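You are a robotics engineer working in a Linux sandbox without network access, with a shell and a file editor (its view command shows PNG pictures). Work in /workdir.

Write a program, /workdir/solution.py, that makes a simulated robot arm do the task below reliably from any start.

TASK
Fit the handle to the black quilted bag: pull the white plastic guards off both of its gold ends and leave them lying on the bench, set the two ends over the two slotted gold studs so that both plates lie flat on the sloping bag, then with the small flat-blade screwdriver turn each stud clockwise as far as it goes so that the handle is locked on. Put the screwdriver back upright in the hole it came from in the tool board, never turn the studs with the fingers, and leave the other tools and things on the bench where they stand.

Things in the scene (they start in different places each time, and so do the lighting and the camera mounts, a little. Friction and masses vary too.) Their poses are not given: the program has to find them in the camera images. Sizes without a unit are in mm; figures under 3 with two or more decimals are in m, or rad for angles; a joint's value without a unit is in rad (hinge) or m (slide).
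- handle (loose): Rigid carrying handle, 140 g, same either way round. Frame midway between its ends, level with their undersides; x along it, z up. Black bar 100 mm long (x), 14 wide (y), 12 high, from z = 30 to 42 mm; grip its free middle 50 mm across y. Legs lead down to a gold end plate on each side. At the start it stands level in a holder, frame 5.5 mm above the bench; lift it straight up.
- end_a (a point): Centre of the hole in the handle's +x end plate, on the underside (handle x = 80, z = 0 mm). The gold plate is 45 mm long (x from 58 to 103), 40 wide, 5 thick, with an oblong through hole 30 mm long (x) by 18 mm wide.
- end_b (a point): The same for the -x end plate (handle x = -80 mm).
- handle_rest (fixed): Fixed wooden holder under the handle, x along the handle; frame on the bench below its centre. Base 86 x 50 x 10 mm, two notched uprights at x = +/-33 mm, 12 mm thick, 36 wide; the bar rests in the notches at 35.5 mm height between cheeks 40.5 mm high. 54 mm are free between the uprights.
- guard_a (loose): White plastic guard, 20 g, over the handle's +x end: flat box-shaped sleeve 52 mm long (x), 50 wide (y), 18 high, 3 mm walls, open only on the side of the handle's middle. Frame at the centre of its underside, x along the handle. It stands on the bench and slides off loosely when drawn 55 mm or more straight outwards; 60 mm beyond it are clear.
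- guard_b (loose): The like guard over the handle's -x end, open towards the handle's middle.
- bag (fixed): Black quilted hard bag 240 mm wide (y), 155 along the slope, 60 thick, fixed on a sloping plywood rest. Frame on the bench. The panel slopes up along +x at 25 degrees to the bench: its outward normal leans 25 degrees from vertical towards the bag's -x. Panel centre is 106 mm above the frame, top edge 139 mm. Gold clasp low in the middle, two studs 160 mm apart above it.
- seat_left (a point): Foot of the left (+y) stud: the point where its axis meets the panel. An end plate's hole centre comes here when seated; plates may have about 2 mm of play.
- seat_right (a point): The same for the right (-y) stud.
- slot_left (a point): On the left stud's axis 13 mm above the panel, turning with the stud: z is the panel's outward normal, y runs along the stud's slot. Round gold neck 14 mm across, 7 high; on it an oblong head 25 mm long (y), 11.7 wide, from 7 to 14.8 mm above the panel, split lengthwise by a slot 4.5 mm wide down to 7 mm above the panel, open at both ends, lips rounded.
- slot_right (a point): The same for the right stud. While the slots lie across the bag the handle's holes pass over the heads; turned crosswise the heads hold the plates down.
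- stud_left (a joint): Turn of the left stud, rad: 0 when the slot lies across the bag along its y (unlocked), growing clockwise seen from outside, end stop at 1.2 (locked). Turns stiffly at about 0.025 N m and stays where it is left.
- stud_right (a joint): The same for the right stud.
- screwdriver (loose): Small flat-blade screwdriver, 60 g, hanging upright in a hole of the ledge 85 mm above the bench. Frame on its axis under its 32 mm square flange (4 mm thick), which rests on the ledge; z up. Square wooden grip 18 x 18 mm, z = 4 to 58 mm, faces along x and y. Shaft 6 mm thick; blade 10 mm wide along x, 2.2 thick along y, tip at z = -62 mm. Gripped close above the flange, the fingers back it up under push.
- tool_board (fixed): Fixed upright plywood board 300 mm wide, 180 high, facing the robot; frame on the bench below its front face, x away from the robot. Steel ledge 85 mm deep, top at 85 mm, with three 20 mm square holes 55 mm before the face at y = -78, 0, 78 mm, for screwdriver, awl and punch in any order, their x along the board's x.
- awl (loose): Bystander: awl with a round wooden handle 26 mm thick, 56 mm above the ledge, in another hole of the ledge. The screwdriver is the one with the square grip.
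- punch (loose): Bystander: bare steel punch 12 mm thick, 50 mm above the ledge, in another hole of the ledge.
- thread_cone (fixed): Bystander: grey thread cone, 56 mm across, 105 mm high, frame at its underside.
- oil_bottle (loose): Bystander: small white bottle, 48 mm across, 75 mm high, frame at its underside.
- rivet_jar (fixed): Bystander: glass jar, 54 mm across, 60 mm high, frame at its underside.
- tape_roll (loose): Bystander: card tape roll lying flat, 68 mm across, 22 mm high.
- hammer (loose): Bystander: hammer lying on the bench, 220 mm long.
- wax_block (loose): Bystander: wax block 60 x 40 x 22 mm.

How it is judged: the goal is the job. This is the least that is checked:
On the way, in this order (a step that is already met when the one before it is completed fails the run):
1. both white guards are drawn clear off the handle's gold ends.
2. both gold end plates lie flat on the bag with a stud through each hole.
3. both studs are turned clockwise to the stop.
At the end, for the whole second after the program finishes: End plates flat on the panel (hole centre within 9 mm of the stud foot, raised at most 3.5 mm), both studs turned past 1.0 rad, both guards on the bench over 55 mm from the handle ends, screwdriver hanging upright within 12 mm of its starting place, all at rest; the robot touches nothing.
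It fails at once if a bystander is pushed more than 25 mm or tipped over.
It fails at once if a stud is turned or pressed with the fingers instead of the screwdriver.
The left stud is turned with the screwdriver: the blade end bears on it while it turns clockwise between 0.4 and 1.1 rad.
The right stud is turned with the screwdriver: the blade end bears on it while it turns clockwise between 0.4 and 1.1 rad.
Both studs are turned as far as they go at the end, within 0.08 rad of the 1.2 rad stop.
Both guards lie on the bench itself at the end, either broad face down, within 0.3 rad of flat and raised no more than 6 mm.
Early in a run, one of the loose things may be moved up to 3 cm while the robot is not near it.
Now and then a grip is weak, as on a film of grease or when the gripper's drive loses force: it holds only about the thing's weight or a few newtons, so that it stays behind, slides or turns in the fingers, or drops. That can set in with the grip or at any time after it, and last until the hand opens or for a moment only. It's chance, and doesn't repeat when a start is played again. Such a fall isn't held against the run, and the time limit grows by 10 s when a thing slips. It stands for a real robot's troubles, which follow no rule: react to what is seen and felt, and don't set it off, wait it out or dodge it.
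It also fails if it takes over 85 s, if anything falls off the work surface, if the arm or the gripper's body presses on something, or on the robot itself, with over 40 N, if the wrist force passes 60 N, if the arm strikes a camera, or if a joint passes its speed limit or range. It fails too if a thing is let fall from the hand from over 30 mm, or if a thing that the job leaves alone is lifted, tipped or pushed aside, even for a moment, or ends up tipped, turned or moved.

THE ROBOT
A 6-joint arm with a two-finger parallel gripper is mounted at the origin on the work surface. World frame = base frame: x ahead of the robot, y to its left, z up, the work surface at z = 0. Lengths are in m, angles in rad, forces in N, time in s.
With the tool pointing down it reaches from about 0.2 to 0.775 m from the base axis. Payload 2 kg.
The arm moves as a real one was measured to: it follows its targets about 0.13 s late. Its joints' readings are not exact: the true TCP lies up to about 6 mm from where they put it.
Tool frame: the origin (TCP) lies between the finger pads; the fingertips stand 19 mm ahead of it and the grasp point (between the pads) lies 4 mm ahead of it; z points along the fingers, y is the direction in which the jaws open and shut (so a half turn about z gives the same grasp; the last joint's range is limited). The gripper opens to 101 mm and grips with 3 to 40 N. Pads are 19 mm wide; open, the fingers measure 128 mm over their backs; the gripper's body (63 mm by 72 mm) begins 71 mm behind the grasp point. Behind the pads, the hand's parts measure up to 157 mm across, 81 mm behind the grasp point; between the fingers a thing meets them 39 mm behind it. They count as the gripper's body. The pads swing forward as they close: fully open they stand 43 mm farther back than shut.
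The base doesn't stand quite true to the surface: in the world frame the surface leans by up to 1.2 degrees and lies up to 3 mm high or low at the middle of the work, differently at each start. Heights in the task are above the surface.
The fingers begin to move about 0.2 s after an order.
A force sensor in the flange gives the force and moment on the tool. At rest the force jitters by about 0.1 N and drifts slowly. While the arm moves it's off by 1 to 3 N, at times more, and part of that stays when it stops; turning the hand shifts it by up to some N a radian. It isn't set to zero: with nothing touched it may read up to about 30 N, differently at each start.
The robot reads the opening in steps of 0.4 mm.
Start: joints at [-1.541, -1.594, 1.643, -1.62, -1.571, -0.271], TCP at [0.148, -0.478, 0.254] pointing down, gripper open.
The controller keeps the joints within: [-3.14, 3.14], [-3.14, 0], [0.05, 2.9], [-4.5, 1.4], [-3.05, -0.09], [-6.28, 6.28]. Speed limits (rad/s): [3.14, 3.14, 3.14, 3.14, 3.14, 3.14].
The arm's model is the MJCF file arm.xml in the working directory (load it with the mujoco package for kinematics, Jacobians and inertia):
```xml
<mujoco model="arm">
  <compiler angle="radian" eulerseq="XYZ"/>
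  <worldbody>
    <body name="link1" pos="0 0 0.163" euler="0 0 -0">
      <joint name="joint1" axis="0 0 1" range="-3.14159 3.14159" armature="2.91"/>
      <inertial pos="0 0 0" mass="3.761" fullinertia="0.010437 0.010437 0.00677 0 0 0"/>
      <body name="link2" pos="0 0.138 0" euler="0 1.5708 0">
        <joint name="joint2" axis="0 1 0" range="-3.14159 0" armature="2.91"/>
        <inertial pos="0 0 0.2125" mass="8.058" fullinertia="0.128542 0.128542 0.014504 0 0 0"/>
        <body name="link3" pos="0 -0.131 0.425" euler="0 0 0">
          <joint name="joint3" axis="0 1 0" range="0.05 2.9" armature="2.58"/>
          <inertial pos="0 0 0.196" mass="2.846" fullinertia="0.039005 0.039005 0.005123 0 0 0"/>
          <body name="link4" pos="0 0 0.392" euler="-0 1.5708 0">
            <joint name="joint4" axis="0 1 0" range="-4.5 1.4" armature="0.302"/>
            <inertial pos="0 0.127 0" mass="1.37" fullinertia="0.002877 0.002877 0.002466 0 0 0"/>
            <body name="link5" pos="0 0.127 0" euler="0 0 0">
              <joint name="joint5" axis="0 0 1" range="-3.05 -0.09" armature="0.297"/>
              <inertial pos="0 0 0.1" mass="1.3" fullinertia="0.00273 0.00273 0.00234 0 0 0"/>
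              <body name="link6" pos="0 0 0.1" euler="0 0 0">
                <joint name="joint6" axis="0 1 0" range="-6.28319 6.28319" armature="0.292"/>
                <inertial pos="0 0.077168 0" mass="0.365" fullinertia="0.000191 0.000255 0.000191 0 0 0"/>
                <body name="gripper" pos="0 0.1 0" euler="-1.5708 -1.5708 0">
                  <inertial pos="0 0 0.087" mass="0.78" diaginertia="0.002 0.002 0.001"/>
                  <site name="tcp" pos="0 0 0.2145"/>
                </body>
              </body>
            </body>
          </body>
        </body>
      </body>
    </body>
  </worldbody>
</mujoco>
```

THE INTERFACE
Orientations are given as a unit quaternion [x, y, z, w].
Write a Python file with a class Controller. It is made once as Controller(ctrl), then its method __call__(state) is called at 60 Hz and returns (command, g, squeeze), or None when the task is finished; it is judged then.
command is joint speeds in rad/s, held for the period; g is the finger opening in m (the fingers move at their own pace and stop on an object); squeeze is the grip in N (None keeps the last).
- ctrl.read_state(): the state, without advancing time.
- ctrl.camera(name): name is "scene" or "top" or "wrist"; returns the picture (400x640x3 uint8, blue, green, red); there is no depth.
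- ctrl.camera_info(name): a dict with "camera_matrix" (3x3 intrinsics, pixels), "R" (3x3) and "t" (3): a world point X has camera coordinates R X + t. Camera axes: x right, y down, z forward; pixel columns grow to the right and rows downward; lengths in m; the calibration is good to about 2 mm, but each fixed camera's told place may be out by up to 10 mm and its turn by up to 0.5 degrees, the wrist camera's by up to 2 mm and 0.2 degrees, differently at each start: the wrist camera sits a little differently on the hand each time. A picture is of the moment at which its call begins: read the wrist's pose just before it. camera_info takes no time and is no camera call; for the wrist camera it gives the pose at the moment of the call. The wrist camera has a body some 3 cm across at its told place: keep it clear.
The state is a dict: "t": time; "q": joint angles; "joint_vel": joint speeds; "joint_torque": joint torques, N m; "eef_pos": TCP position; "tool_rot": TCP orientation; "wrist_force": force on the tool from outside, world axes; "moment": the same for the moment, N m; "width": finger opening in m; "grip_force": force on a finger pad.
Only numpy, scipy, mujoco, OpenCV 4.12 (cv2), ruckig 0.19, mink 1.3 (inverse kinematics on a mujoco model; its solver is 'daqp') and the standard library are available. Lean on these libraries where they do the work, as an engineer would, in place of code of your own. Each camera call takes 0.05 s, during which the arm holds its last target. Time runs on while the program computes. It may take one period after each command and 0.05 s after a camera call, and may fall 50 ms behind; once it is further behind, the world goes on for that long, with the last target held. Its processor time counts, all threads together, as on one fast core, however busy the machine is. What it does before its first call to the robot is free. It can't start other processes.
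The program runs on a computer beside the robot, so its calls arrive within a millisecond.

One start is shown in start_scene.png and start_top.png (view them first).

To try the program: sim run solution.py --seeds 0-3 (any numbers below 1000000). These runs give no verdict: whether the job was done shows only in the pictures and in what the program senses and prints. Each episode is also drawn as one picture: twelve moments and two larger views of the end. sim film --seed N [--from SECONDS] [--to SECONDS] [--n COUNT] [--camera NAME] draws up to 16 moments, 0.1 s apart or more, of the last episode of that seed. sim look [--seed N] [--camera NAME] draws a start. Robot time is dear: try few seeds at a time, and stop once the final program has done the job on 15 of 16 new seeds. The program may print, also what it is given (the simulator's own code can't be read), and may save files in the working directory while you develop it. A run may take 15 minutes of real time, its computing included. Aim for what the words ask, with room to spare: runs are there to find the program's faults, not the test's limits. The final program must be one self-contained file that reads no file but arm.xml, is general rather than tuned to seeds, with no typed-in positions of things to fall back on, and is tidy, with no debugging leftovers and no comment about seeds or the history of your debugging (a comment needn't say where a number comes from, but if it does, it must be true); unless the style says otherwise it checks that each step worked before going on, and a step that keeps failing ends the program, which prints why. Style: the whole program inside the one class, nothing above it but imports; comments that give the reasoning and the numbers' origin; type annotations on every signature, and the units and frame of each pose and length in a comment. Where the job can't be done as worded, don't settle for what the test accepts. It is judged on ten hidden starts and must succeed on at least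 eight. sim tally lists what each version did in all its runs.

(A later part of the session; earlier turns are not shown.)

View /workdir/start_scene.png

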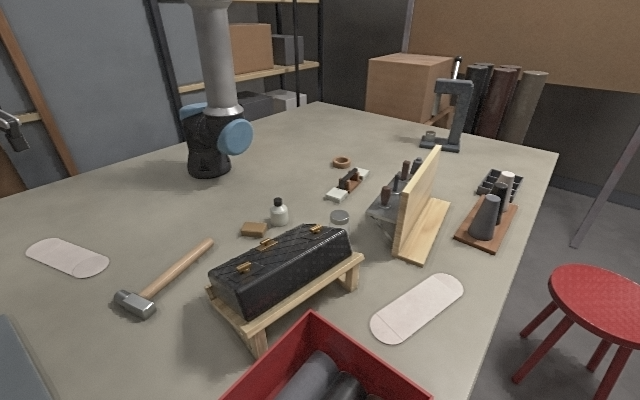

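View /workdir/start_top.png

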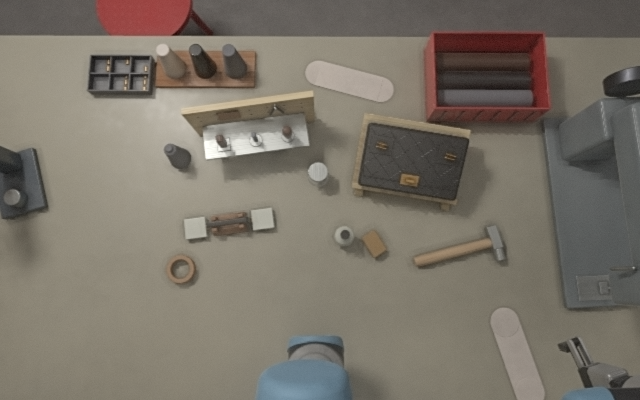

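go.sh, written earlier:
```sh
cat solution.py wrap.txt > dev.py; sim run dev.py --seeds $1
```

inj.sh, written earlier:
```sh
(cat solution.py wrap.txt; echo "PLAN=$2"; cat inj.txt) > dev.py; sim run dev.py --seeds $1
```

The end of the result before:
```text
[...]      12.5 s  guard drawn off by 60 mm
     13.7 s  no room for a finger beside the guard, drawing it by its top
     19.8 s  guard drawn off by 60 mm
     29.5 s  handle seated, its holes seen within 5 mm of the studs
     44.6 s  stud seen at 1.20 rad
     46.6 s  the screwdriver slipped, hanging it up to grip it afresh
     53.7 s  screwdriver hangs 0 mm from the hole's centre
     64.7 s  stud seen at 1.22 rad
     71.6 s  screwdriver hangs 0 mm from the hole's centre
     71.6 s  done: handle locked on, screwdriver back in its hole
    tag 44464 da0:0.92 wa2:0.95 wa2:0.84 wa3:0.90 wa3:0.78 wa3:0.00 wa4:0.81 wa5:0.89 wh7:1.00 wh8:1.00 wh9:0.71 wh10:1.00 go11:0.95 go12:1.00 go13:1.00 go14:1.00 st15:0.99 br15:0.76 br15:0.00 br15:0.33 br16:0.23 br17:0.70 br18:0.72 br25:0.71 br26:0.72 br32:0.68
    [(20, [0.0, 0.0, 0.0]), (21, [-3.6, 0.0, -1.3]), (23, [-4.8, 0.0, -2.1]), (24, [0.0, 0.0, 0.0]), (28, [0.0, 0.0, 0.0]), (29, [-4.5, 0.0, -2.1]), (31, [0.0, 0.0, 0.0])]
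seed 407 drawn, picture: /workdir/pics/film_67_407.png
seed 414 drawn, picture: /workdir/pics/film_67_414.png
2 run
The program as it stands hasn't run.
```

```bash
cd /workdir && cat solution.py; sim tally | tail -20
```

```bash
cd /workdir && cat go.sh wrap.txt show.py ed.py inj.sh; ls d | tail -5
```

```text
import itertools
from operator import itemgetter
from types import SimpleNamespace
from typing import Any, Generator, Optional, Sequence

import cv2
import mink
import mujoco
import numpy as np
from ruckig import InputParameter, Ruckig, Trajectory
from scipy.ndimage import gaussian_filter1d, map_coordinates
from scipy.optimize import least_squares
from scipy.spatial.transform import Rotation


class Controller:
    """Fits the handle to the bag and locks it with the screwdriver.

    The top camera gives rough places. Everything that is touched is then measured with the wrist camera from
    close to the arm pose that will touch it, so that the joints' reading errors (up to 6 mm) cancel.

    Conventions: a pose is a 4x4 matrix in the world frame unless its comment names another; lengths are in m,
    angles in rad, forces in N, times in s. Only shapes (`box`, search patches) are in mm, in the thing's own
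    frame, and their sizes are the task's unless marked as measured. Frames other than the task's own:
      seat    midway between the stud feet, x towards the right stud, z along the panel's normal;
              this is the handle's frame when it is seated
      slot    on a stud's axis 13 mm above the panel, z along the normal, x as the seat's
      row     on the ledge's top at the middle hole, x towards the robot, z up
      held    a gripped thing's pose in the tool frame
      hold    the screwdriver's `held` when it was gripped, and `looked`, the same pose as the camera then saw it
    `side` is +1 for the stud or handle end on the frame's +x and -1 for the other.
    `a @ self.pose(x, y, z)` shifts a along its own axes, so a negative z backs a tool pose away.

    Steps are generators that yield the joint speeds for one period each.
    """

    Steps = Generator[np.ndarray, None, Any]
    View = SimpleNamespace  # a picture with its projection and colour channels, see make_view

    DT = 1 / 60  # s, control period
    TRIES = 4  # attempts at one step before giving up
    FIXED = 1e-5  # prior spread (m or rad) that locks a degree of freedom in a fit
    SLOPE = np.radians(25)  # of the bag's panel
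    STUD_X = 0.08  # m, studs and end holes from the middle, along the seat's or handle's x
    SLOT_Z = 0.013  # m, slot frame above the panel
    TIP_Z = -0.062  # m, blade tip in the screwdriver's frame
    BAR_WIDTH, GRIP_WIDTH, GUARD_WIDTH = 0.014, 0.018, 0.05  # m, across the jaws

    # Search patterns: (x, y, length along x, length along y, warmth), mm, later patches painted over earlier.
    # Warmth is +1 for wood and gold, 0 for the bench, -0.4 to -1 for black, white and steel. These levels, the rest's
    # rim, the places of the studs and clasp along the slope and the ledge's 250 mm width are from camera pictures.
    BAG = ((0, 0, 165, 262, 0.8), (0, 0, 140, 240, -0.65),
           (28, 80, 24, 28, 1), (28, -80, 24, 28, 1), (-46, 0, 32, 48, 1))
    BOARD = ((0, 0, 170, 280, 0), (28, 0, 56, 300, 1), (-42.5, 0, 85, 250, -0.7), (-15, 0, 30, 250, -0.4))
    GUARDED_HANDLE = ((0, 0, 240, 76, 0), (0, 0, 90, 54, 1), (0, 0, 110, 10, 0),
                      (81, 0, 52, 50, -0.7), (-81, 0, 52, 50, -0.7))
    # From close by the black bar is resolved, which the top camera blurs into the wooden holder.
    GUARDED_HANDLE_CLOSE = ((0, 0, 240, 76, 0), (0, 0, 86, 50, 1), (0, 0, 110, 14, -0.7),
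                            (81, 0, 52, 50, -0.9), (-81, 0, 52, 50, -0.9))
    GUARD = ((0, 0, 60, 64, 0), (0, 0, 52, 50, -1))
    BARE_HANDLE = ((80, 0, 45, 40, 1), (-80, 0, 45, 40, 1), (80, 0, 26, 14, 0), (-80, 0, 26, 14, 0), (0, 0, 90, 14, -1))

    class Failed(Exception):
        """A step could not be done; the message says why."""

    def __init__(self, ctrl: Any) -> None:
        cv2.setNumThreads(1)  # processor time counts for all threads together
        model = mujoco.MjModel.from_xml_path("arm.xml")
        self.arm = mink.Configuration(model)  # the commanded joint angles, which the real arm follows late
        self.ik_task = mink.FrameTask("tcp", "site", position_cost=1.0, orientation_cost=0.3)
        self.ik_limits = [mink.ConfigurationLimit(model),  # 2.6 rad/s leaves room below the joints' 3.14
                          mink.VelocityLimit(model, {f"joint{i}": 2.6 for i in range(1, 7)})]
        self.ctrl = ctrl
        self.state = ctrl.read_state()
        self.arm.update(np.array(self.state["q"]))
        self.target = self.arm.get_transform_frame_to_world("tcp", "site").as_matrix()  # commanded tool pose
        self.parked = self.target  # the start pose, which leaves the top camera a free view
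        self.opening, self.squeeze = 0.101, 20.0  # m, N: the standing order to the gripper
        self.force = np.array(self.state["wrist_force"])  # N, world axes, smoothed and not zeroed
        self.camera_shift = np.zeros(3)  # m, tool frame: the wrist camera's true place less its told one
        self.bench_warmth: dict[str, float] = {}  # by camera
        self.first_top_view: Optional[SimpleNamespace] = None
        self.steps = self.job()

    def __call__(self, state: dict) -> Optional[tuple[np.ndarray, float, float]]:
        self.state = state
        self.force = self.force + 0.5 * (state["wrist_force"] - self.force)
        try:
            speeds = next(self.steps, None)
        except self.Failed as why:
            self.say(f"giving up: {why}")
            return None
        return None if speeds is None else (speeds, self.opening, self.squeeze)

    def say(self, text: str) -> None:
        print(f"{self.state['t']:5.1f} s  {text}")

    # ------------------------------------------------------------------ the job

    def job(self) -> Steps:
        self.calibrate_wrist_camera()
        bag, board, handle = self.survey()
        seat, slots, turns = yield from self.measure_studs(bag)
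        handle = yield from self.pull_guards(handle)
        yield from self.mount_handle(handle, seat)
        hole = yield from self.find_screwdriver(board)
        hold = yield from self.take_screwdriver(hole)
        for side in (1, -1):
            hold = yield from self.lock_stud(slots[side], turns[side], hole, hold)
        yield from self.hang_screwdriver(hole, hold)
        self.say("done: handle locked on, screwdriver back in its hole")

    def survey(self) -> list[np.ndarray]:
        """Rough poses (within 30 mm, 5 degrees) of the panel's centre, the ledge's back edge and the guards' tops."""
        view = self.first_top_view = self.picture("top")
        facing = np.radians(np.arange(-60, 61, 5))  # bag and board face the robot
        any_way = np.radians(np.arange(-180, 0, 5))  # the handle is the same either way round
        found = []
        for name, height, pattern, yaws in (("bag", 0.106, self.BAG, facing), ("tool board", 0.085, self.BOARD, facing),
                                            ("handle", 0.018, self.GUARDED_HANDLE, any_way)):
            pose, score = self.search_bench(view, height, pattern, yaws)
            if score < 0.35:
                raise self.Failed(f"the top camera does not show the {name}")
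            found.append(pose)
        return found

    def measure_studs(self, bag: np.ndarray) -> Steps:
        """Returns the seat pose, and by side the slot pose and the stud's turn, measured while the studs are bare."""
        # The studs stand about 33 mm up the slope from the panel's centre (measured); this only aims the camera.
        seat = bag @ self.pose(ry=-self.SLOPE) @ self.pose(0.033, rz=-np.pi / 2)
        spread = np.array([0.03, 0.03, 0.01, self.FIXED, 0.01, 0.2])
        sightings = []  # (view, side, pixel of the slot's centre, weights of its column and row)

        def misfit(x: np.ndarray) -> np.ndarray:
            moved = seat @ self.pose(*x)
            gaps = [weight * (self.project(view, self.apply(moved, (side * self.STUD_X, 0, self.SLOT_Z))) - pixel)
                    for view, side, pixel, weight in sightings]
            return np.concatenate(gaps + [0.2 * x / spread])

        # A high view centres the hand. Then one view of both studs from where the handle will be set down, and one of
        # each from where the blade will enter it. The arm's error across the seat differs by 1 to 2 mm between these
        # poses (measured), so the single views only add the studs' heights (picture rows) to the seat; each then
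        # gives its own slot's place.
        for x, z, sides, weight in ((0.02, 0.15, (1, -1), (0.1, 0.1)), (0.02, 0.11, (1, -1), (1, 1)),
                                    (self.STUD_X, 0.11, (1,), (0, 1)), (-self.STUD_X, 0.11, (-1,), (0, 1))):
            view = yield from self.look(self.over(seat, x, 0, z))
            for side in sides:
                centre = self.fit_stud(view, seat @ self.pose(side * self.STUD_X, 0, self.SLOT_Z))
                sightings.append((view, side, self.project(view, centre), np.array(weight)))
            seat = seat @ self.pose(*least_squares(misfit, np.zeros(6), x_scale=spread).x)
        slots, turns = {}, {}
        for view, side, pixel, _ in sightings[-2:]:
            slots[side] = self.onto_plane(view, pixel, seat @ self.pose(z=self.SLOT_Z))
            turns[side] = self.read_turn(view, slots[side])
        return seat, slots, turns

    def pull_guards(self, rough: np.ndarray) -> Steps:
        """Draws both guards off; `rough` is the handle's place at the guards' tops. Returns the handle's pose."""
        above = self.over(rough, 0.04, 0, 0.125)  # from here both guards are in the picture
        overview = yield from self.look(self.at_height(above, 0.22), above)
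        yaws = np.radians(np.arange(-18, 19, 1.5))
        top, score = self.search(overview, rough, self.GUARDED_HANDLE_CLOSE, 0.05, yaws, 0.002)
        if score < 0.2:
            raise self.Failed("the wrist camera does not show the handle")
        base = top @ self.pose(z=-0.018)  # on the bench under the handle's middle
        starts = []
        for side in (1, -1):
            starts.append((yield from self.pull_guard(base @ self.pose(0.081 * side), side, overview)))
        base[:3, 3] = (starts[0][:3, 3] + starts[1][:3, 3]) / 2
        return base @ self.pose(z=0.0055)

    def pull_guard(self, rough: np.ndarray, side: int, overview: View) -> Steps:
        """Draws one guard 60 mm outwards along the bench. Returns the pose it started from."""
        self.opening = 0.101  # takes the fingers out of the picture
        view = yield from self.look(self.over(rough, z=0.08))
        start = guard = self.fit_guard([overview, view], rough, side)
        goal = start @ self.pose(0.06 * side)
        cramped = self.guard_is_crowded(view, start, side)
        if cramped:
            self.say("no room for a finger beside the guard, drawing it by its top")
        for _ in range(self.TRIES):
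            here = start @ self.pose(*self.offset(start, guard)[:2])  # the hand stays square to the handle
            yield from (self.drag_guard if cramped else self.pinch_guard)(here, goal)
            view = yield from self.look(self.target @ self.pose(z=-0.06))
            guard = self.fit_guard([view], start @ self.pose(0.03 * side), side)
            drawn = side * self.offset(start, guard)[0]
            if drawn > 0.057:
                self.say(f"guard drawn off by {1000 * drawn:.0f} mm")
                return start
            self.say(f"guard came only {1000 * drawn:.0f} mm, trying again")
        raise self.Failed("a guard does not come off")

    def pinch_guard(self, guard: np.ndarray, goal: np.ndarray) -> Steps:
        """Grips the guard's sides, slides it from the one pose to the other and lets go."""
        opening = 0.062  # 6 mm of room on each side
        height = 0.006 + self.fingertip(self.GUARD_WIDTH)  # fingertips 6 mm above the bench
        yield from self.set_opening(opening)
        yield from self.move(self.over(guard, z=height + 0.014))
        yield from self.move(self.over(guard, z=height), speed=0.035, limit=8)
        if (yield from self.grip(self.GUARD_WIDTH, 15)):
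            # Rising 1 mm on the way allows for the bench's lean; the sleeve has 2.5 mm of room under the plate.
            yield from self.move(self.over(goal, z=height + 0.001), speed=0.12, limit=12)
        yield from self.set_opening(opening)

    def drag_guard(self, guard: np.ndarray, goal: np.ndarray) -> Steps:
        """Slides the guard from the one pose to the other under the fingertips, which stay within its width."""
        opening = 0.012
        top = 0.018 + self.fingertip(opening)  # TCP above the bench with the fingertips on the guard
        yield from self.set_opening(opening)
        yield from self.move(self.over(guard, z=top + 0.008))
        yield from self.settle()
        free_force = self.force
        if (yield from self.move(self.over(guard, z=top - 0.006), speed=0.01, limit=4)):
            way = self.offset(guard, goal)[:2]  # m, guard frame
            height = self.offset(guard, self.target)[2]
            for share in np.linspace(0, 1, round(np.linalg.norm(way) / 0.025 / self.DT) + 2):  # at 25 mm/s
                # Keep pressing with 7 N, well above the sensor's error in motion. A gain of 0.2 mm/s per N is stable
                # with the arm's 0.13 s lag on a contact of up to 20 N/mm, and follows the bench's lean within 3 N.
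                height += 0.0002 * ((self.force - free_force) @ guard[:3, 2] - 7) * self.DT
                yield self.servo(self.over(guard, *(share * way), max(height, top - 0.006)))
            yield from self.wait(0.2)
        self.opening = 0.062  # the fingertips draw back as they open, and uncover the guard for the next look

    def mount_handle(self, handle: np.ndarray, seat: np.ndarray) -> Steps:
        """Brings the handle from its rough pose to the seat, fetching it again from wherever a slip leaves it."""
        handle = yield from self.inspect_handle(handle)
        for _ in range(self.TRIES + 1):
            if handle is None:
                handle = yield from self.find_dropped_handle(seat)
            held = yield from self.take_handle(handle)
            if held is not None:
                handle = yield from self.set_handle_down(seat, held)
            if handle is not None:
                handle = yield from self.inspect_handle(handle)
            if handle is not None:
                # m, seat frame. A hole lets its stud through within 3 mm; a plate caught on a head is 15 mm up.
                ends = self.apply(np.linalg.inv(seat) @ handle, [(self.STUD_X, 0, 0), (-self.STUD_X, 0, 0)])
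                errors = ends - [(self.STUD_X, 0, 0), (-self.STUD_X, 0, 0)]
                if np.all(abs(errors) < (0.006, 0.005, 0.008)):
                    self.say(f"handle seated, its holes seen within {1000 * abs(errors).max():.0f} mm of the studs")
                    return
            self.say("the handle is not seated, fetching it again")
        raise self.Failed("the handle does not get seated")

    def inspect_handle(self, rough: np.ndarray) -> Steps:
< truncated lines 246-674 >
...[view.camera]) / (0.16 if view.camera == "top" else 0.08)
        if view.camera == "top":  # it sees the robot's blue caps, which must not pass for grey things
            warmth[cv2.dilate((warmth < -2).astype(np.uint8), np.ones((5, 5))) > 0] = 0
        warmth = np.clip(warmth, -1, 1)
        nx, ny = (int(max(abs(patch[i]) + patch[i + 2] / 2 for patch in pattern) / 1000 / cell) for i in (0, 1))
        grid_x, grid_y = np.meshgrid(np.arange(-nx, nx + 1) * cell, np.arange(-ny, ny + 1) * cell)
        template = np.zeros(grid_x.shape, np.float32)
        for x, y, length_x, length_y, value in pattern:
            share = (np.clip((length_x / 2000 - abs(grid_x - x / 1000)) / cell + 0.5, 0, 1)
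                     * np.clip((length_y / 2000 - abs(grid_y - y / 1000)) / cell + 0.5, 0, 1))
            template += share * (value - template)
        n = int(span / cell)
        cells = np.array([[cell, 0, -(n + nx) * cell], [0, cell, -(n + ny) * cell], [0, 0, 0], [0, 0, 1]])
        best, best_score = plane, -np.inf
        for yaw in yaws:
            turned = plane @ self.pose(rz=yaw)
            flat = cv2.warpPerspective(warmth, view.matrix @ turned @ cells, (2 * (n + nx) + 1, 2 * (n + ny) + 1),
                                       flags=cv2.INTER_LINEAR | cv2.WARP_INVERSE_MAP)
            cost, _, (i, j), _ = cv2.minMaxLoc(cv2.matchTemplate(flat, template, cv2.TM_SQDIFF))
            score = 1 - cost / np.sum(template ** 2)
            if score > best_score:
                best, best_score = turned @ self.pose((i - n) * cell, (j - n) * cell), score
        return best, best_score

    def fit(self, views: list[View], channel: str, guess: np.ndarray, parts: list[np.ndarray], covers: list[np.ndarray],
            spread: Sequence[float], reaches: Sequence[int], contrast: float, swell: float = 0.05,
            in_hand: bool = False) -> tuple[np.ndarray, float]:
        """Moves the pose `guess` until the outline of `parts` lies where the channel falls off most steeply.

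        `parts` and `covers` (which only hide) are corners of convex bodies in the thing's frame. `spread` is the prior
        on the six `pose` numbers and `swell` that on blur widening the outline (pixels). Each round looks for edges
        `reaches` pixels to either side, and takes those that fall by `contrast` per pixel. Returns the pose and the
        quality: the share of the outline that ends within a pixel of an edge.
        """
        spread = np.r_[spread, swell]
        edges = []

        def misfit(x: np.ndarray) -> np.ndarray:
            moved = guess @ self.pose(*x[:6])
            gaps = [np.sum((self.project(view, self.apply(moved, points)) - pixels) * normals, axis=1) + x[6]
                    for view, points, normals, pixels in edges]
            return np.concatenate(gaps + [x / spread])

        x = np.zeros(7)
        for reach in reaches:
            pose, edges, tried = guess @ self.pose(*x[:6]), [], 0
            steps = np.arange(-reach - 0.5, reach + 0.6, 0.5)
            for view in views:
                points, normals = self.outline(view, pose, parts, covers)
                if not in_hand:
                    seen = self.clear_of_hand(view, self.apply(pose, points))
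                    points, normals = points[seen], normals[seen]
                pixels = self.project(view, self.apply(pose, points))
                values = self.sample(getattr(view, channel), pixels[:, None] + steps[:, None] * normals[:, None])
                fall = values[:, :-2] - values[:, 2:]
                steepest = fall.max(axis=1)
                weight = np.clip(fall - 0.6 * steepest[:, None], 0, None) ** 2 + 1e-12  # centroid of the peak
                pixels += normals * (weight @ steps[1:-1] / weight.sum(axis=1))[:, None]
                strong = steepest > contrast
                edges.append((view, points[strong], normals[strong], pixels[strong]))
                tried += len(points)
            if sum(len(edge[1]) for edge in edges) < 12:
                return guess, 0.0
            x = least_squares(misfit, x, loss="soft_l1", f_scale=0.5, x_scale=spread, max_nfev=10).x
        return guess @ self.pose(*x[:6]), np.sum(abs(misfit(x)[:-7]) < 1) / tried

    def outline(self, view: View, pose: np.ndarray, parts: list[np.ndarray],
                covers: list[np.ndarray]) -> tuple[np.ndarray, np.ndarray]:
        """Points (thing's frame) about 2 pixels apart on the free outline, and their outward picture normals."""
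        hulls = []
        for corners in parts + covers:
            pixels = self.project(view, self.apply(pose, corners)).astype(np.float32)
            order = cv2.convexHull(pixels, returnPoints=False)[:, 0]
            hulls.append((corners[order], pixels[order]))
        points, normals = [], []
        for k, (corners, pixels) in enumerate(hulls[:len(parts)]):
            others = [hull for j, (_, hull) in enumerate(hulls) if j != k]
            for i in range(len(corners)):
                edge = pixels[i] - pixels[i - 1]
                length = np.linalg.norm(edge)
                count = min(round(length / 2), 30)
                for share in (np.arange(count) + 0.5) / max(count, 1):
                    pixel = (pixels[i - 1] + share * edge).tolist()
                    if all(cv2.pointPolygonTest(hull, pixel, True) < -1.5 for hull in others):
                        points.append(corners[i - 1] + share * (corners[i] - corners[i - 1]))
                        normals.append((edge[1] / length, -edge[0] / length))
        return np.reshape(points, (-1, 3)), np.reshape(normals, (-1, 2))

    def clear_of_hand(self, view: View, points: np.ndarray) -> np.ndarray:
        """Which world points the wrist camera sees: before the fingers, beyond their tips or between them."""
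        to_tool = np.linalg.inv(view.tool)
        eye, local = self.apply(to_tool, view.centre), self.apply(to_tool, points)
        face = 0.011  # m, tool x of the fingers' side towards the camera
        crossing = eye + (local - eye) * (eye[0] - face) / np.maximum(eye[0] - local[:, :1], 1e-6)
        free = ((local[:, 0] > face) | (crossing[:, 2] > self.fingertip(view.width) + 0.002)
                | (abs(crossing[:, 1]) < view.width / 2 - 0.003))
        pixels = self.project(view, points)
        return free & np.all((pixels > 4) & (pixels < (635, 362)), axis=1)  # the gripper's body fills the last rows

    # ------------------------------------------------------------------ motion

    def servo(self, target: np.ndarray) -> np.ndarray:
        """Joint speeds that bring the commanded tool pose to `target` in one period."""
        self.target = target
        self.ik_task.set_target(mink.SE3.from_matrix(target))
        speeds = mink.solve_ik(self.arm, [self.ik_task], self.DT, "daqp", 1e-8, limits=self.ik_limits)
        self.arm.integrate_inplace(speeds, self.DT)
        return speeds

    def move(self, *goals: np.ndarray, speed: float = 0.55, limit: Optional[float] = None) -> Steps:
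        """Moves in straight lines through the tool poses at up to `speed` (m/s), rounding the corners.

        With a `limit` it halts once the wrist force has changed by that much, and returns whether it did. A hard
        contact still peaks at about 1 N per mm/s (measured), so speeds are kept low where contact is likely.
        """
        start, legs, begin, end = self.target, [], 0.0, 0.0
        for here, there in zip((start,) + goals, goals):
            shift = there[:3, 3] - here[:3, 3]
            turn = Rotation.from_matrix(there[:3, :3] @ here[:3, :3].T).as_rotvec()
            length = max(np.linalg.norm(shift), 0.35 * np.linalg.norm(turn), 1e-6)  # 0.35 m/rad: at most 1.6 rad/s
            plan, profile = InputParameter(1), Trajectory(1)
            plan.current_position, plan.target_position = [0.0], [length]
            plan.max_velocity, plan.max_acceleration, plan.max_jerk = [speed], [1.5], [12.0]
            Ruckig(1).calculate(plan, profile)
            begin = end - min(0.25, (end - begin) / 2, profile.duration / 2)  # overlap with the leg before
            end = begin + profile.duration
            legs.append((begin, profile, shift / length, turn / length))
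        free_force = self.force
        for t in np.arange(self.DT, end + self.DT + (0.15 if limit else 0), self.DT):  # the arm arrives 0.13 s late
            target = start.copy()
            for begin, profile, shift, turn in legs:
                travelled = profile.at_time(min(max(t - begin, 0.0), profile.duration))[0][0]
                target[:3, 3] += travelled * shift
                target[:3, :3] = cv2.Rodrigues(travelled * turn)[0] @ target[:3, :3]
            yield self.servo(target)
            if limit and np.linalg.norm(self.force - free_force) > limit:
                self.target = self.tool()  # take back the lead that the command has over the arm
                yield from self.wait(0.2)
                return True
        return False

    def wait(self, seconds: float) -> Steps:
        for _ in range(round(seconds / self.DT)):
            yield self.servo(self.target)

    def settle(self) -> Steps:
        """Waits until the arm is within 0.3 mm and 2 mrad of its command, for 0.7 s at most."""
        for _ in range(42):
            error = self.offset(self.target, self.tool())
            if np.linalg.norm(error[:3]) < 0.0003 and np.linalg.norm(error[3:]) < 0.002:
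                return
            yield self.servo(self.target)

    def grip(self, width: float, squeeze: float) -> Steps:
        """Closes the fingers; returns whether they press on a thing of that width."""
        self.opening, self.squeeze = 0.0, squeeze
        for _ in range(48):  # 0.8 s: 0.2 s of delay and up to 40 mm at 0.13 m/s (measured)
            yield self.servo(self.target)
            if self.gripping(width):
                break
        yield from self.wait(0.12)
        if not self.gripping(width):
            self.say(f"poor grip: {1000 * self.state['width']:.0f} mm, {self.state['grip_force']:.0f} N")
        return self.gripping(width)

    def gripping(self, width: float) -> bool:
        return abs(self.state["width"] - width) < 0.003 and self.state["grip_force"] > 0.5 * self.squeeze

    def empty_handed(self) -> bool:
        """Whether the closing fingers have passed the thinnest thing they ever hold, the 14 mm bar."""
        return self.state["width"] < 0.009

    def put_back(self, gripped: np.ndarray) -> Steps:
        """Lowers whatever is still between the fingers towards the tool pose it was gripped at, until it rests."""
        if not self.empty_handed():
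            yield from self.move(gripped, speed=0.018, limit=5)

    def set_opening(self, opening: float) -> Steps:
        self.opening = opening
        for _ in range(90):
            yield self.servo(self.target)
            if abs(self.state["width"] - opening) < 0.003:
                return
        raise self.Failed("the fingers do not reach their opening")

    # ------------------------------------------------------------------ geometry

    def tool(self) -> np.ndarray:
        """The tool's pose as the joints read."""
        pose = self.pose(*self.state["eef_pos"])
        pose[:3, :3] = Rotation.from_quat(self.state["tool_rot"]).as_matrix()
        return pose

    @staticmethod
    def fingertip(width: float) -> float:
        """Tool z of the fingertips: 19 mm when shut, on 55 mm links that draw them back 43 mm when fully open."""
        shut = 0.0576  # sine of the links' angle when shut, solved from those 43 mm and the 101 mm opening
        return 0.019 - 0.055 * (np.sqrt(1 - shut ** 2) - np.sqrt(1 - (shut + width / 0.11) ** 2))

    @staticmethod
    def pose(x: float = 0, y: float = 0, z: float = 0, rx: float = 0, ry: float = 0, rz: float = 0) -> np.ndarray:
        """Pose from a shift and a rotation vector; `frame @ pose(...)` takes them in that frame's axes."""
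        pose = np.eye(4)
        pose[:3, :3] = cv2.Rodrigues(np.array([rx, ry, rz], float))[0]
        pose[:3, 3] = x, y, z
        return pose

    @staticmethod
    def offset(frame: np.ndarray, pose: np.ndarray) -> np.ndarray:
        """The six numbers that give `pose` in `frame`."""
        relative = np.linalg.inv(frame) @ pose
        return np.r_[relative[:3, 3], Rotation.from_matrix(relative[:3, :3]).as_rotvec()]

    def over(self, frame: np.ndarray, x: float = 0, y: float = 0, z: float = 0) -> np.ndarray:
        """Tool pose at a point of `frame`, pointing down its z, jaws along its y, the camera on its +x side."""
        return frame @ self.pose(x, y, z, rx=np.pi)

    @staticmethod
    def at_height(pose: np.ndarray, z: float) -> np.ndarray:
        """The pose moved straight up or down to the world height z."""
        moved = pose.copy()
        moved[2, 3] = z
        return moved

    @staticmethod
    def apply(pose: np.ndarray, points: Any) -> np.ndarray:
        """Points given in the frame `pose`, in that pose's parent frame."""
        return np.asarray(points) @ pose[:3, :3].T + pose[:3, 3]

    @staticmethod
    def box(x: Sequence[float], y: Sequence[float], z: Sequence[float]) -> np.ndarray:
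        """Corners in m of a box whose limits are given in mm."""
        return np.array(list(itertools.product(x, y, z))) / 1000
versions 1-4: 8 runs
version 5, dev.py: 6 runs, on seeds 100-105; peak wrist force 33 N, highest fall 0 mm, largest shift of a thing to be left alone 4 mm
version 6, dev.py: 8 runs, on seeds 100,103,106-111; peak wrist force 13 N, highest fall 0 mm, largest shift of a thing to be left alone 3 mm
version 7, dev.py: 1 runs, on seeds 103; peak wrist force 11 N, highest fall 5 mm, largest shift of a thing to be left alone 1 mm
version 8, dev.py: 1 runs, on seeds 108; peak wrist force 5 N, highest fall 91 mm, largest shift of a thing to be left alone 0 mm
version 9, dev.py: 1 runs, on seeds 112; peak wrist force 5 N, highest fall 34 mm, largest shift of a thing to be left alone 41 mm
version 10, dev.py: 12 runs, on seeds 200-211; peak wrist force 14 N, highest fall 0 mm, largest shift of a thing to be left alone 2 mm
version 11, dev.py: 1 runs, on seeds 210; peak wrist force 21 N, highest fall 0 mm, largest shift of a thing to be left alone 2 mm
version 12, dev.py: 1 runs, on seeds 206; peak wrist force 25 N, highest fall 22 mm, largest shift of a thing to be left alone 1 mm
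version 13, solution.py: 8 runs, on seeds 300-307; peak wrist force 14 N, highest fall 0 mm, largest shift of a thing to be left alone 3 mm
version 14, dev.py: 1 runs, on seeds 306; peak wrist force 2 N, highest fall 0 mm, largest shift of a thing to be left alone 0 mm
version 15, solution.py: 17 runs, on seeds 306,400-415; peak wrist force 14 N, highest fall 0 mm, largest shift of a thing to be left alone 15 mm
version 16, dev.py: 2 runs, on seeds 407,414; peak wrist force 12 N, highest fall 0 mm, largest shift of a thing to be left alone 3 mm
The program as it stands hasn't run.
```

```text
cat solution.py wrap.txt > dev.py; sim run dev.py --seeds $1

import pickle
Base=Controller
class Controller(Base):
    def __init__(s,c):
        np.set_printoptions(precision=2,suppress=True,linewidth=200)
        s.V=[];s.S=[];s.F=[];s.N=[]
        super().__init__(c)
    def make_view(s,camera,image,matrix,centre,tool,width):
        v=super().make_view(camera,image,matrix,centre,tool,width); v.idx=len(s.V)
        s.V.append(dict(image=image,matrix=v.matrix,centre=v.centre,tool=v.tool,width=v.width,t=s.state['t'],cam=camera)); return v
    def fit(s,views,ch,guess,parts,covers,*a,**k):
        r=super().fit(views,ch,guess,parts,covers,*a,**k)
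        s.F.append(dict(views=[v.idx for v in views],ch=ch,guess=guess,parts=parts,covers=covers,a=a,k=k,pose=r[0],q=r[1])); return r
    def track_screwdriver(s,view,hold):
        r=super().track_screwdriver(view,hold); s.N.append((view.idx,np.round((s.apply(r,(0,0,-.062))-s.apply(hold.held,(0,0,-.062)))*1e3,1).tolist())); return r
    def guard_is_crowded(s,*a):
        r=super().guard_is_crowded(*a); return r or FORCE
    def __call__(s,st):
        r=super().__call__(st)
        if s.S and s.opening==0 and s.S[-1][0]['grip_force']>.5*s.squeeze>=st['grip_force']: print('   ** force loss at',round(st['t'],2),st['eef_pos'],st['width'])
        s.S.append((st,s.target.copy(),s.opening))
        if r is None or (st['t']>84 and len(s.S)%60==0):
            tag='%05d'%(abs(s.V[1]['centre'][0])*1e7%1e5)
            pickle.dump(dict(V=s.V,S=s.S,F=s.F,attrs=dict(bench_warmth=s.bench_warmth)),open('d/r_%s.pkl'%tag,'wb')); print('tag',tag,' '.join('%s%d:%.2f'%(f['ch'][:2],f['views'][-1],f['q']) for f in s.F)); print(s.N)
        return r

FORCE=False
import sys,pickle,numpy as np,cv2
from solution import Controller as C
c=C.__new__(C); np.set_printoptions(precision=2,suppress=True,linewidth=200)
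def load(tag):
    D=pickle.load(open(f'd/r_{tag}.pkl','rb'))
    D['views']=[c.make_view(v.get('cam'),v['image'],v['matrix'],v['centre'],v['tool'],v['width']) for v in D['V']]
    for k,v in D['attrs'].items(): setattr(c,k,v)
    c.state={'t':0}
    return D
def tile(ims,n,name='m.png'):
    ims=ims+[ims[0]*0]*(-len(ims)%n); cv2.imwrite(name,np.vstack([np.hstack(ims[i:i+n]) for i in range(0,len(ims),n)]))
def plot(D,t0,t1,name='p.png'):
    S=[s for s in D['S'] if t0<=s[0]['t']<=t1]; t=np.array([s[0]['t'] for s in S])
    F=np.array([s[0]['wrist_force'] for s in S]);M=np.array([s[0]['moment'] for s in S]);F-=F[0];M-=M[0]
    R=S[0][1][:3,:3]
    ch=[('F tool0',F@R),('M tool0',M@R),('w mm, grip',np.array([[s[0]['width']*1e3,s[0]['grip_force']] for s in S])),('pos',np.array([(s[0]['eef_pos']-S[0][0]['eef_pos'])@R*1e3 for s in S]))]
    ims=[]
    for n,a in ch:
        im=np.full((260,1500,3),255,np.uint8); lo,hi=a.min(),a.max()+1e-9
        for x in np.arange(np.ceil(t0),t1,max(1,(t1-t0)//20)): X=int((x-t0)/(t1-t0)*1499); cv2.line(im,(X,0),(X,260),(220,)*3); cv2.putText(im,'%d'%x,(X,255),0,.4,(0,0,0))
        for j in range(a.shape[1]): cv2.polylines(im,[np.c_[(t-t0)/(t1-t0)*1499,245-(a[:,j]-lo)/(hi-lo)*230].astype(np.int32)],False,[(0,0,255),(0,160,0),(255,0,0)][j])
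        cv2.putText(im,'%s [%.2f %.2f]'%(n,lo,hi),(5,14),0,.5,(0,0,0)); ims.append(im)
    tile(ims,1,name)
if __name__=='__main__':
    D=load(sys.argv[1]); ims=[v['image'].copy() for v in D['V']]
    for f in D['F']:
        for i in f['views']:
            v=D['views'][i]; P,N=c.outline(v,f['pose'],f['parts'],f['covers'])
            for u in c.project(v,c.apply(f['pose'],P)): cv2.circle(ims[i],tuple(u.round().astype(int).tolist()),0,(0,255,0),-1)
    for i,im in enumerate(ims): cv2.putText(im,'%d t=%.1f'%(i,D['V'][i]['t']),(130,20),0,.6,(0,255,255),2)
    tile([im[:,120:520] for im in ims],5)
    plot(D,0,D['S'][-1][0]['t'])
class Ed:
    def __init__(s): s.s=open('solution.py').read()
    def rep(s,a,b,n=1):
        assert s.s.count(a)==n,(a,s.s.count(a)); s.s=s.s.replace(a,b)
    def cut(s,a,b,new):
        i=s.s.index(a);j=s.s.index(b,i); s.s=s.s[:i]+new+s.s[j:]
    def save(s): open('solution.py','w').write(s.s)
(cat solution.py wrap.txt; echo "PLAN=$2"; cat inj.txt) > dev.py; sim run dev.py --seeds $1
r_98763.pkl
r_99551.pkl
tour_12711.pkl
tour_13764.pkl
tour_1613.pkl
```

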